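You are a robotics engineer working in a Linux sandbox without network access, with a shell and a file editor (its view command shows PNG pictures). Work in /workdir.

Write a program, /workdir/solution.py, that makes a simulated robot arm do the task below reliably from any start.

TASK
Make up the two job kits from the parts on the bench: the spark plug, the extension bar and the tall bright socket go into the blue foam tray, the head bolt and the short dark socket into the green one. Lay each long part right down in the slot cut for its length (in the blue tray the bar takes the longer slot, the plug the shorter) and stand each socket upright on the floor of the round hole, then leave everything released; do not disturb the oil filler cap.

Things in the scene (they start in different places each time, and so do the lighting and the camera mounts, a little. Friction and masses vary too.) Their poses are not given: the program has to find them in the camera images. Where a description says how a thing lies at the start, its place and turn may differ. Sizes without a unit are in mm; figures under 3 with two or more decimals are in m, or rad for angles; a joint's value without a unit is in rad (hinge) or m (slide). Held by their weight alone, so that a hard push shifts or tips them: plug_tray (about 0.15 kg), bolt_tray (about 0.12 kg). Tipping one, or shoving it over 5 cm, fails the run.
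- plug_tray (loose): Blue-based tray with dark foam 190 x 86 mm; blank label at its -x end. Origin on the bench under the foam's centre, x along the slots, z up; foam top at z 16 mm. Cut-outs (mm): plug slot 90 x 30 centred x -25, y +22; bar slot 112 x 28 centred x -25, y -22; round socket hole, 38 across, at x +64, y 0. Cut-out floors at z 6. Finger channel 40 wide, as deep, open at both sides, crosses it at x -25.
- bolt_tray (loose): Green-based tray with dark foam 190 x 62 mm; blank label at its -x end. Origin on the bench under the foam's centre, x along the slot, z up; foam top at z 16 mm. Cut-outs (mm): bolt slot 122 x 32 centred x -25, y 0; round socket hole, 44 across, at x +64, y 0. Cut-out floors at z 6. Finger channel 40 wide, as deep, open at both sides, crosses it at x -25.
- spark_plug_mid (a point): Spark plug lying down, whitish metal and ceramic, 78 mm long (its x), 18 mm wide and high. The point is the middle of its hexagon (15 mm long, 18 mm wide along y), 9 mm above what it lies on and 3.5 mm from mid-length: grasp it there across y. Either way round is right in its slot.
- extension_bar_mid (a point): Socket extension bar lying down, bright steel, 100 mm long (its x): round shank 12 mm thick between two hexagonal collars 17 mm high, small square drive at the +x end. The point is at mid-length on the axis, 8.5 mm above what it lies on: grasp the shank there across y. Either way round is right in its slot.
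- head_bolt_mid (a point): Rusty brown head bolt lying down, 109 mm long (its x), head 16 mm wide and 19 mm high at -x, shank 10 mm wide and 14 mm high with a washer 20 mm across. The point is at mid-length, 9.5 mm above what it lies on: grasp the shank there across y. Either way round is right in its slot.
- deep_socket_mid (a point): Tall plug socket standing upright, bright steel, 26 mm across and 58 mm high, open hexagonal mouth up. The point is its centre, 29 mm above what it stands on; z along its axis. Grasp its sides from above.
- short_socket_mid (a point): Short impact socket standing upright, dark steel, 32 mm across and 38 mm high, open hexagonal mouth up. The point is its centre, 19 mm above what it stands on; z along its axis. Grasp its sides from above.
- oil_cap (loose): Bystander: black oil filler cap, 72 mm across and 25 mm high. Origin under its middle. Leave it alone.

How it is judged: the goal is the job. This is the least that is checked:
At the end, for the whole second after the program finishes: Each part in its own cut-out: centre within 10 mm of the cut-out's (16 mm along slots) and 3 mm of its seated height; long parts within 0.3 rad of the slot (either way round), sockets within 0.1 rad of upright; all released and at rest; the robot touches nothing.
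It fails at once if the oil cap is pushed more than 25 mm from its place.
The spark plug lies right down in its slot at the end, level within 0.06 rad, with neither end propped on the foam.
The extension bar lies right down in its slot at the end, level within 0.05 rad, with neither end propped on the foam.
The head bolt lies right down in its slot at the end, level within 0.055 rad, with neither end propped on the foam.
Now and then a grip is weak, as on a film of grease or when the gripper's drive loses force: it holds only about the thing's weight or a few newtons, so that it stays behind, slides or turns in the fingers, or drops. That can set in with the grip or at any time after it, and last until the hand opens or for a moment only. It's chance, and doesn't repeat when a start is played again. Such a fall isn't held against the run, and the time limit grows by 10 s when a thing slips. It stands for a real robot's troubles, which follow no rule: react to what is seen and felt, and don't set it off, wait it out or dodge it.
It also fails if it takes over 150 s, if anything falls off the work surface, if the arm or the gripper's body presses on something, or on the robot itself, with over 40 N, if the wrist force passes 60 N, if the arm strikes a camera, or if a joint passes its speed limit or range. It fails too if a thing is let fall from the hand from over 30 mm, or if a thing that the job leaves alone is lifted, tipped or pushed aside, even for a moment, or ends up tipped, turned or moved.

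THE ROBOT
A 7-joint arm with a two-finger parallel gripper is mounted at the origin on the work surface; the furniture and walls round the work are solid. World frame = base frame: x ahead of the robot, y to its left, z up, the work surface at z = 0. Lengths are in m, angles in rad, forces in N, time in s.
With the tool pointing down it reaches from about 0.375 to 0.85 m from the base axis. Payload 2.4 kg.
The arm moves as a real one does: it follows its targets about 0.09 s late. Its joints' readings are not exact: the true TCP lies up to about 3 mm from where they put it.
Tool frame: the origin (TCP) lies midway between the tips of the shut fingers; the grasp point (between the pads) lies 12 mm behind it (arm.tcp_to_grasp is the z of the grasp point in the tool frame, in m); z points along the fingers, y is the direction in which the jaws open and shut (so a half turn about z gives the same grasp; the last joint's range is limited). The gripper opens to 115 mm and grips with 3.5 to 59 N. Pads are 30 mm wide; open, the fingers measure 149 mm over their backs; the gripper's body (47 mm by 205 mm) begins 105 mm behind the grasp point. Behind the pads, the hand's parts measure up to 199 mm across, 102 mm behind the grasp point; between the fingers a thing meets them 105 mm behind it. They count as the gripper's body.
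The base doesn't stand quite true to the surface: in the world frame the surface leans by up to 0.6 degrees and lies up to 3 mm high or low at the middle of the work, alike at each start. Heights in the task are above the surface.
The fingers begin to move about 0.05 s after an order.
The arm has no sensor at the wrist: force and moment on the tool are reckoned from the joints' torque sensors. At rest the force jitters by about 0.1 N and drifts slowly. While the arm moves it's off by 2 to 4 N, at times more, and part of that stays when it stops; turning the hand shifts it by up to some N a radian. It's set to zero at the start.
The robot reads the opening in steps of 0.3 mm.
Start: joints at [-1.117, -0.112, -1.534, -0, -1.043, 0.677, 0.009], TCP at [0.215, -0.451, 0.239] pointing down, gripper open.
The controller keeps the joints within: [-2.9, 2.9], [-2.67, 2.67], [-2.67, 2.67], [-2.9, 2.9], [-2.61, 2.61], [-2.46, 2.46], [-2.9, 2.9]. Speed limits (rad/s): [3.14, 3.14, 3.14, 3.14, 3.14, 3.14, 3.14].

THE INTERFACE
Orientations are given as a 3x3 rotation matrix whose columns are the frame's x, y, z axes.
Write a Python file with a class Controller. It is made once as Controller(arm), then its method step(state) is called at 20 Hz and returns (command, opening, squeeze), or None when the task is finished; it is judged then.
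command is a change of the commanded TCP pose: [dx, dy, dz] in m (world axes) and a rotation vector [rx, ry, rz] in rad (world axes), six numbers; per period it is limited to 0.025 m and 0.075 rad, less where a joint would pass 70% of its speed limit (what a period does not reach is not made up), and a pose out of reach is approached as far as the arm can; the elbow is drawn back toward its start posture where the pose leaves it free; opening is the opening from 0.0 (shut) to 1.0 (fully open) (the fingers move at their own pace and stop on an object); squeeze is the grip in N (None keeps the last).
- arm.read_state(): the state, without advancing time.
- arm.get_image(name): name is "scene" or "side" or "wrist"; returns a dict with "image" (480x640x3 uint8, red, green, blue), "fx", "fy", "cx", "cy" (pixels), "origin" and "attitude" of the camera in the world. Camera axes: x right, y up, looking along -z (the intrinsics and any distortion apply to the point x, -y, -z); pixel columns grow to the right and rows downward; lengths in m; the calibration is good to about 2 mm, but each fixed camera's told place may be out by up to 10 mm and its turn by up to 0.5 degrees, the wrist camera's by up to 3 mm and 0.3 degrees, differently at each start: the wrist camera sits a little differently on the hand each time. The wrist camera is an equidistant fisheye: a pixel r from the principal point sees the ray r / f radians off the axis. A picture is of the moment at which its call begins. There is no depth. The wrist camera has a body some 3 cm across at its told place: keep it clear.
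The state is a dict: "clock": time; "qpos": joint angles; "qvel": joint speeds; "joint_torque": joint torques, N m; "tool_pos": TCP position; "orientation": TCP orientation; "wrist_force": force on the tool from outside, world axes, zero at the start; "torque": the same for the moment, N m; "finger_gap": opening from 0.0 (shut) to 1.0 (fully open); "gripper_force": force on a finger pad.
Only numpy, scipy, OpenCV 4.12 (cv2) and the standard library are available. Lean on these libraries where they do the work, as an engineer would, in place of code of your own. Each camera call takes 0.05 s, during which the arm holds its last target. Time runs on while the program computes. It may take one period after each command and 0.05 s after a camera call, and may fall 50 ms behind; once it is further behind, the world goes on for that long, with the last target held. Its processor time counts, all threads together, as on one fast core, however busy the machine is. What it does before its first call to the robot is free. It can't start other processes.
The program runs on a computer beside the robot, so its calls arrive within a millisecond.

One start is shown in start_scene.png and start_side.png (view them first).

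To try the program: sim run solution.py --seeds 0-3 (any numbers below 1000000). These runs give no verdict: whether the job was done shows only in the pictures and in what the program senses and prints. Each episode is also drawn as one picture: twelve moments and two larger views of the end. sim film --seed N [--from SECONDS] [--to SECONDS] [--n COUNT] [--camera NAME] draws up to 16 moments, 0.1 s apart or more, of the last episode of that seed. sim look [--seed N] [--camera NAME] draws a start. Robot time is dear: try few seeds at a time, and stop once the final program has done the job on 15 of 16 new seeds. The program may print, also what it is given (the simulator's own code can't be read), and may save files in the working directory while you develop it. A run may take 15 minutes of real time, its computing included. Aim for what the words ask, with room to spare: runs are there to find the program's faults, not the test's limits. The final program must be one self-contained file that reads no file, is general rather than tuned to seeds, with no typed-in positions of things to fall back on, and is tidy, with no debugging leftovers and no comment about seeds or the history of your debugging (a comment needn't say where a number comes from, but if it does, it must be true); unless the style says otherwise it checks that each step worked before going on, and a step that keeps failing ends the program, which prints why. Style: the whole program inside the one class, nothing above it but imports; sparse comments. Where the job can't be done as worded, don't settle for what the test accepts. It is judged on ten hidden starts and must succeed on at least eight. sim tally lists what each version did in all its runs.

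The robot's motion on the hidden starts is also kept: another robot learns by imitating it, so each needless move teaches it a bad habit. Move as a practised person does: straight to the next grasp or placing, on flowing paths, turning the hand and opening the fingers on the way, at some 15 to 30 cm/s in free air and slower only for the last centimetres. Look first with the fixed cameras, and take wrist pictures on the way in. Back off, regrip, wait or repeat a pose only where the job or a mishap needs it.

View /workdir/start_scene.png

View /workdir/start_side.png

```bash
cd /workdir; ls -la; sim --help; sim run --help; sim look --help; sim film --help; nproc; python3 -c "import cv2,scipy,numpy,sys;print(cv2.__version__,scipy.__version__,numpy.__version__,sys.version)"
```

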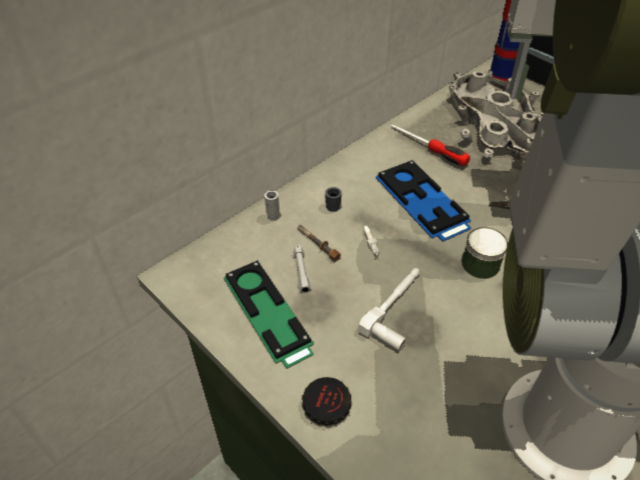

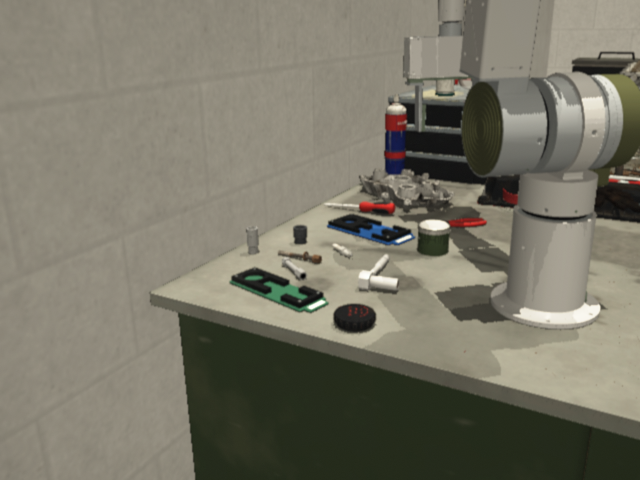

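```text
total 648
drwxr-xr-x  3 agent agent   4096 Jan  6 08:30 .
drwxr-xr-x 23 root  root    4096 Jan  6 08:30 ..
drwxr-xr-x  2 agent agent   4096 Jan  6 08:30 pics
-rw-r--r--  1 agent agent 334058 Jan  1  1970 start_scene.png
-rw-r--r--  1 agent agent 314755 Jan  1  1970 start_side.png
usage: sim [-h] {run,look,film,tally} ...

positional arguments:
  {run,look,film,tally}

options:
  -h, --help            show this help message and exit
usage: sim run [-h] [--seeds SEEDS] [--film] program

positional arguments:
  program

options:
  -h, --help     show this help message and exit
  --seeds SEEDS
  --film
usage: sim look [-h] [--seed SEED] [--camera CAMERA]

options:
  -h, --help       show this help message and exit
  --seed SEED
  --camera CAMERA
usage: sim film [-h] [--seed SEED] [--from START] [--to STOP] [--n N]
                [--camera CAMERA]

options:
  -h, --help       show this help message and exit
  --seed SEED
  --from START
  --to STOP
  --n N
  --camera CAMERA
4
4.12.0 1.16.1 2.3.5 3.13.15 (main, Aug  5 2026, 12:25:43) [GCC 15.3.0]
```

```bash
cd /workdir; for s in 0 1 2 3 4 5; do sim look --seed $s; done; sim look --seed 0 --camera wrist; ls -la pics; sim tally
```

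```text
picture: /workdir/pics/look_1.png
picture: /workdir/pics/look_2.png
picture: /workdir/pics/look_3.png
picture: /workdir/pics/look_4.png
picture: /workdir/pics/look_5.png
picture: /workdir/pics/look_6.png
picture: /workdir/pics/look_7.png
total 2328
drwxr-xr-x 2 agent agent   4096 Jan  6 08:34 .
drwxr-xr-x 3 agent agent   4096 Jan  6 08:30 ..
-rw-r--r-- 1 agent agent 327980 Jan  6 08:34 look_1.png
-rw-r--r-- 1 agent agent 331068 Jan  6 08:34 look_2.png
-rw-r--r-- 1 agent agent 336063 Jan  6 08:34 look_3.png
-rw-r--r-- 1 agent agent 330562 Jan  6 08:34 look_4.png
-rw-r--r-- 1 agent agent 336306 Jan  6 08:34 look_5.png
-rw-r--r-- 1 agent agent 337918 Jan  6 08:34 look_6.png
-rw-r--r-- 1 agent agent 359066 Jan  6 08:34 look_7.png
no runs yet
```

```bash
cd /workdir; python3 -c "
import cv2,numpy as np
I=[cv2.imread(f'pics/look_{i}.png') for i in range(1,7)]
cv2.imwrite('m.png',np.vstack([np.hstack(I[:3]),np.hstack(I[3:])]))"
```

View /workdir/m.png

View /workdir/pics/look_7.png

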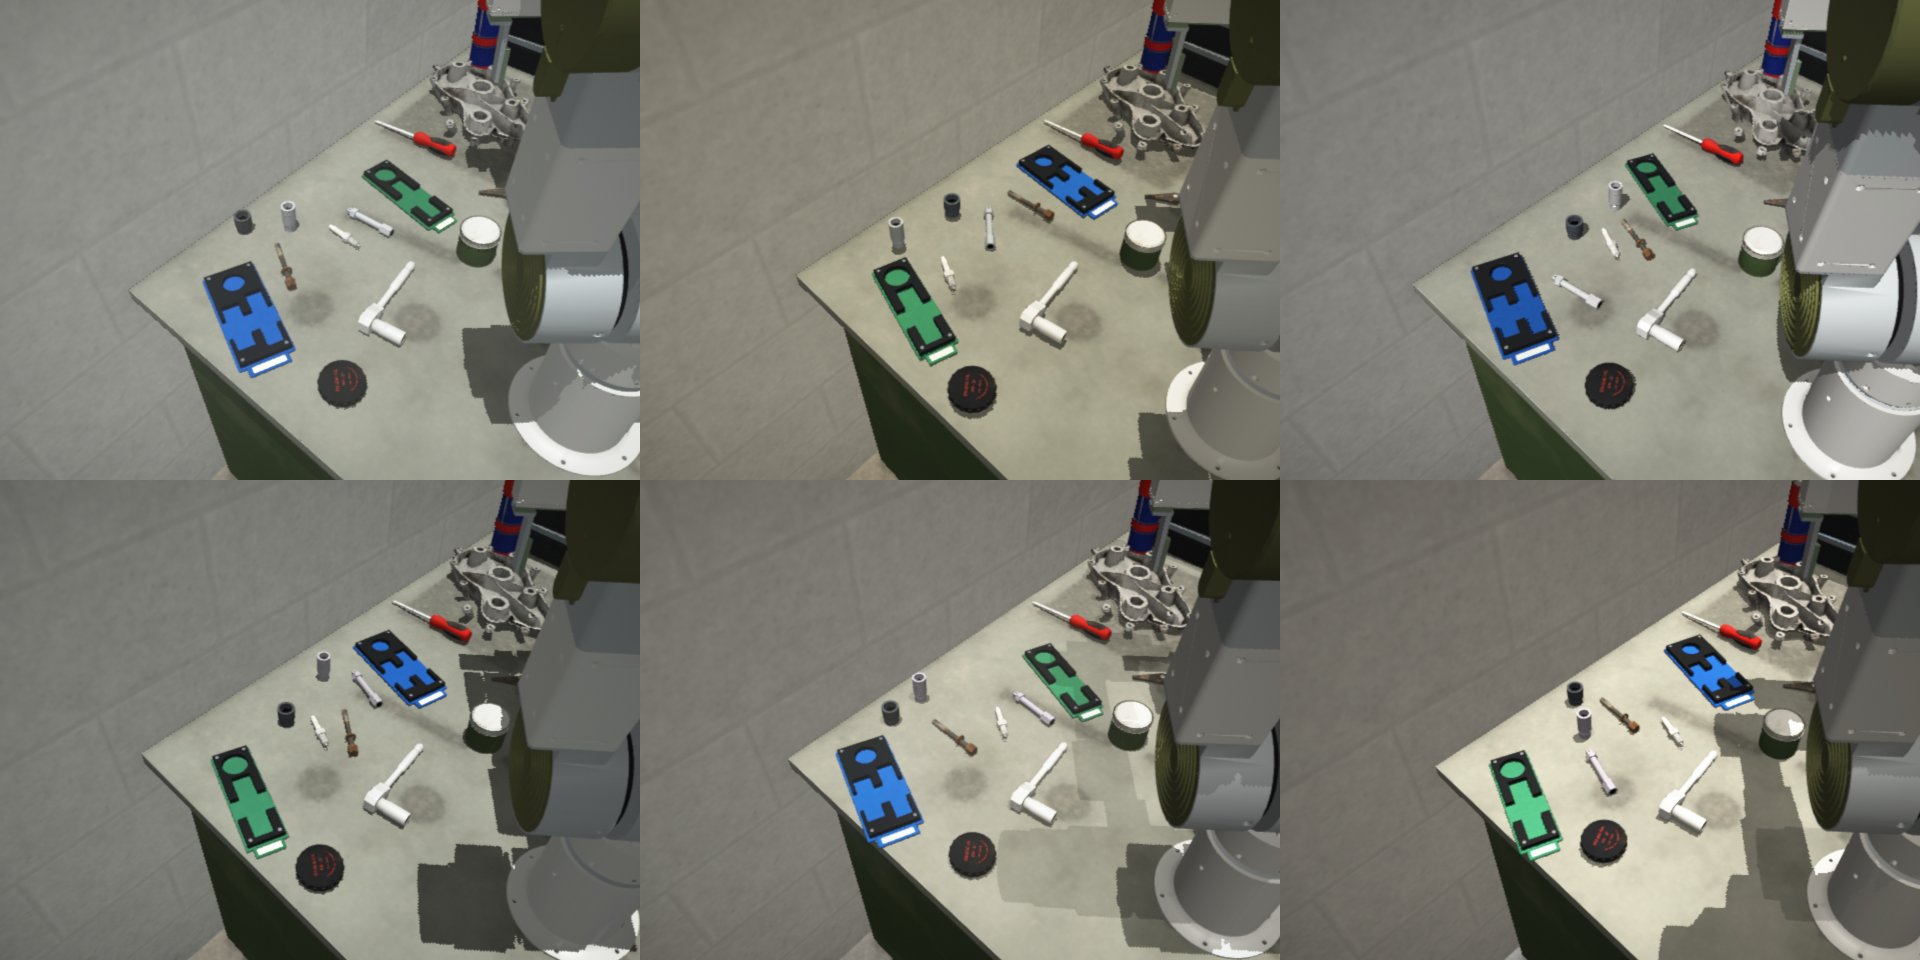

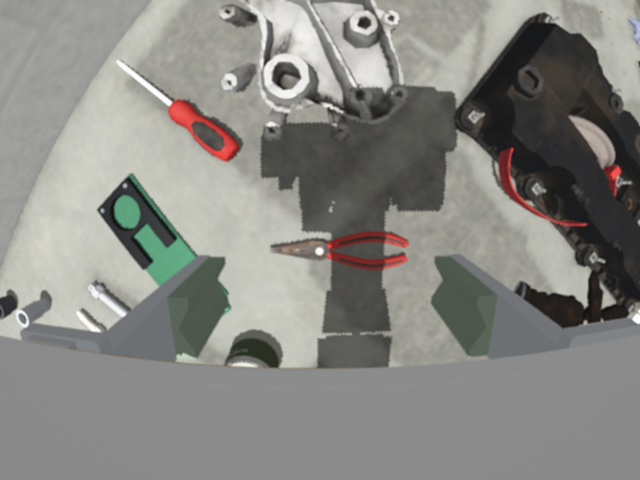

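```bash
cd /workdir; mkdir -p d; cat > probe0.py <<'E'
import numpy as np, pickle, os, time
class Controller:
    def __init__(s, arm):
        s.arm=arm
    def step(s, st):
        d={n:s.arm.get_image(n) for n in ('scene','side','wrist')}
        d['st']=st
        print([a for a in dir(s.arm) if not a.startswith('_')], s.arm.tcp_to_grasp)
        np.set_printoptions(precision=4,suppress=True)
        print(st)
        for n in ('scene','side','wrist'): print(n,{k:v for k,v in d[n].items() if k!='image'})
        pickle.dump(d,open(f'/workdir/d/init_{len(os.listdir("/workdir/d"))}.pkl','wb'))
        return None
E
time sim run probe0.py --seeds 0; ls d
```

```text
seed 0: ran (1.45 s)
  peaks (forces smoothed over 0.04 s; joint_speed as a share of its limit): {'wrist_N': 0.06, 'joint_speed': 0.0}
  printed:
    ['PlanningError', 'get_image', 'read_state', 'tcp_to_grasp'] -0.0115
    {'clock': 0.0, 'qpos': array([-1.1172, -0.1064, -1.5337,  0.    , -1.0457,  0.6769,  0.0088]), 'qvel': array([-0.0037, -0.0012, -0.0015,  0.0005,  0.0024,  0.0055,  0.0005]), 'joint_torque': array([ -0.141 , -33.9135,  48.4811,  -4.1207,   2.9267,   0.042 ,
             0.0097]), 'tool_pos': array([ 0.2144, -0.4497,  0.2355]), 'orientation': array([[-0.4303,  0.9027, -0.0036],
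           [ 0.9027,  0.4303,  0.0075],
           [ 0.0083, -0.    , -1.    ]]), 'wrist_force': array([0., 0., 0.]), 'torque': array([-0.0014, -0.0009, -0.0021]), 'gripper_force': 0.0, 'finger_gap': 0.9989073881373569}
    scene {'fx': 582.5504934729653, 'fy': 582.5504934729653, 'cx': 330.018388372481, 'cy': 234.3099009689577, 'origin': array([0.1225, 0.4892, 0.797 ]), 'attitude': array([[-0.8961,  0.3141, -0.3135],
           [-0.4434, -0.6638,  0.6023],
           [-0.0189,  0.6788,  0.7341]])}
    side {'fx': 624.1030335076151, 'fy': 624.1030335076151, 'cx': 317.43342795677535, 'cy': 240.00239797182573, 'origin': array([0.1092, 1.0888, 0.4921]), 'attitude': array([[-0.9618,  0.0797, -0.2618],
           [-0.2734, -0.3242,  0.9056],
           [-0.0127,  0.9426,  0.3336]])}
    wrist {'fx': 371.64829954431775, 'fy': 371.64829954431775, 'cx': 322.0152013195318, 'cy': 235.32257197325308, 'origin': array([ 0.2458, -0.509 ,  0.4277]), 'attitude': array([[-0.9029,  0.4192,  0.0948],
           [-0.4298, -0.8806, -0.1994],
           [-0.0001, -0.2208,  0.9753]])}
1 run
init_0.pkl

real	0m2.382s
user	0m0.021s
sys	0m0.004s
```

```bash
cd /workdir; cat > u.py <<'E'
import numpy as np, cv2, pickle
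np.set_printoptions(precision=4,suppress=True,linewidth=160)
def proj(c,P,fish):
    q=(np.asarray(P)-c['origin'])@c['attitude']
    x,y,z=q[...,0],-q[...,1],-q[...,2]
    if fish:
        r=np.hypot(x,y)+1e-12; k=np.arctan2(r,z)/r
    else: k=1/z
    return np.stack([c['cx']+c['fx']*x*k,c['cy']+c['fy']*y*k],-1)
def ortho(c,fish,x0,x1,y0,y1,res,z=0):
    X,Y=np.meshgrid(np.arange(x0,x1,res),np.arange(y1,y0,-res))
    uv=proj(c,np.stack([X,Y,X*0+z],-1),fish).astype(np.float32)
    return cv2.remap(c['image'],uv[...,0],uv[...,1],cv2.INTER_CUBIC)
def save(n,im): cv2.imwrite(n,im[...,::-1])
E
python3 -c "
from u import *
d=pickle.load(open('d/init_0.pkl','rb'))
o=[ortho(d[n],n=='wrist',0,0.9,-0.6,0.6,.001).copy() for n in ('scene','side')]
for i in o:
  for k in range(0,1200,100):
    cv2.line(i,(k,0),(k,1200),(255,255,0),1);cv2.line(i,(0,k),(900,k),(255,255,0),1)
save('m.png',np.hstack(o))"
```

View /workdir/m.png

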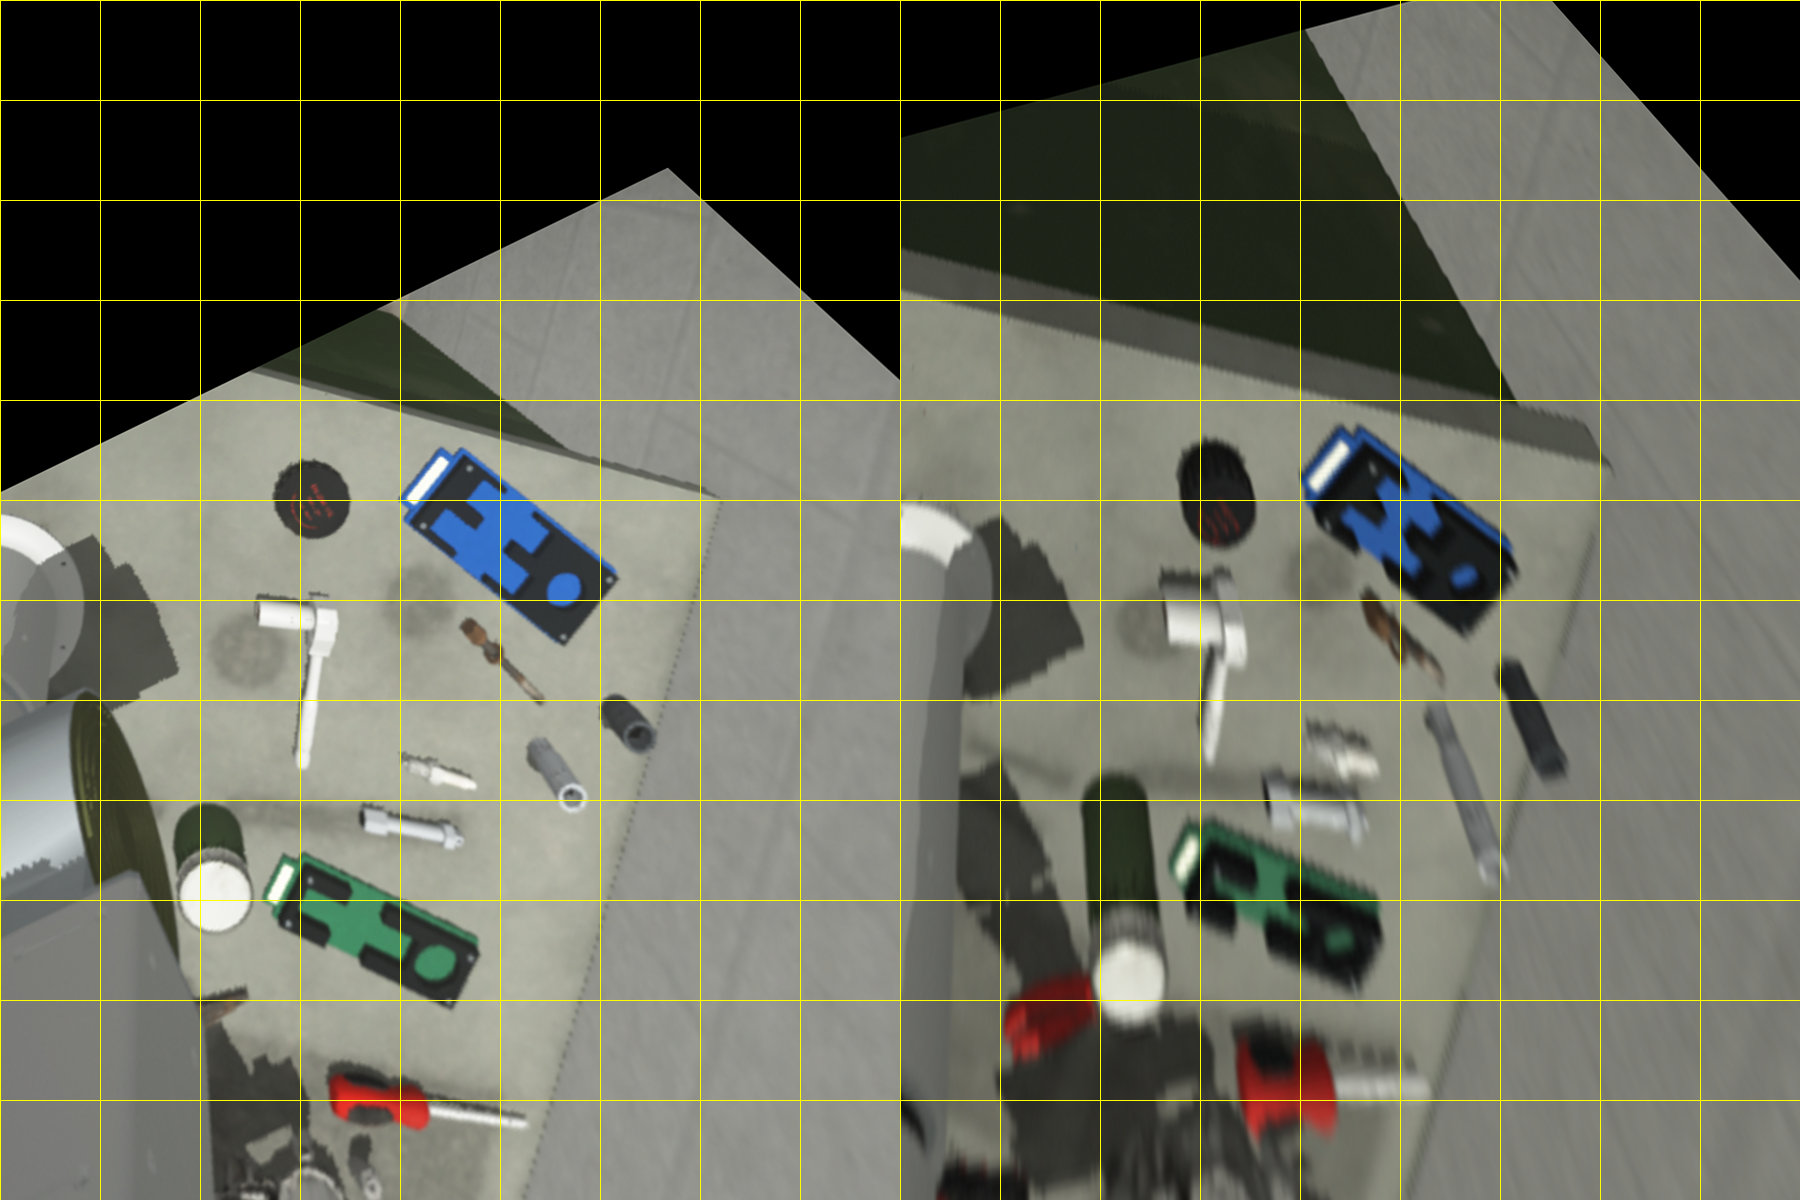

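```bash
cd /workdir; cat > wall.py <<'E'
from u import *
d=pickle.load(open('d/init_0.pkl','rb'))
a=-0.27; n=np.array([np.cos(a),np.sin(a),0]); t=np.array([-n[1],n[0],0])
print('edge',n@[.72,.1,0],n@[.525,-.6,0])
S,Z=np.meshgrid(np.arange(-.7,.5,.002),np.arange(.3,-.3,-.002))
def pl(D,c):
    P=D*n+S[...,None]*t+Z[...,None]*[0,0,1]
    uv=proj(d[c],P,0).astype(np.float32)
    g=cv2.remap(d[c]['image'],uv[...,0],uv[...,1],1).astype(np.float32).mean(2)
    o=d[c]['origin']; k=(0.70-n@o)/(D-n@o); z=o[2]+k*(Z-o[2])
    m=(uv[...,0]>3)&(uv[...,0]<(480 if c=='scene' else 350))&(uv[...,1]>3)&(uv[...,1]<476)&(z>0.03)
    m=cv2.erode(m.astype(np.uint8),np.ones((25,25)))>0
    return cv2.GaussianBlur(g,(0,0),2)-cv2.GaussianBlur(g,(0,0),8),m
for D in np.arange(.66,1.1,.015):
    (a,m),(b,k)=pl(D,'scene'),pl(D,'side'); m&=k
    print(round(D,3),m.sum(),np.corrcoef(a[m],b[m])[0,1].round(2))
E
python3 wall.py
```

```text
edge 0.6672419017145581 0.6660185826053912
0.66 40533 -0.23
0.675 44194 -0.07
0.69 47903 0.56
0.705 51181 0.5
0.72 52939 -0.09
0.735 54648 -0.14
0.75 56283 -0.05
0.765 57317 -0.02
0.78 59259 -0.01
0.795 60236 -0.0
0.81 61165 0.0
0.825 62069 0.03
0.84 62920 0.05
0.855 63747 0.02
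0.87 64538 -0.01
0.885 65277 -0.04
0.9 65991 -0.03
0.915 66667 0.01
0.93 67307 0.05
0.945 67357 0.05
0.96 67911 0.01
0.975 68439 -0.04
0.99 68929 -0.05
1.005 69381 -0.02
1.02 69797 0.01
1.035 70161 0.03
1.05 70487 0.03
1.065 70790 0.02
1.08 71056 -0.01
1.095 71281 -0.03
```

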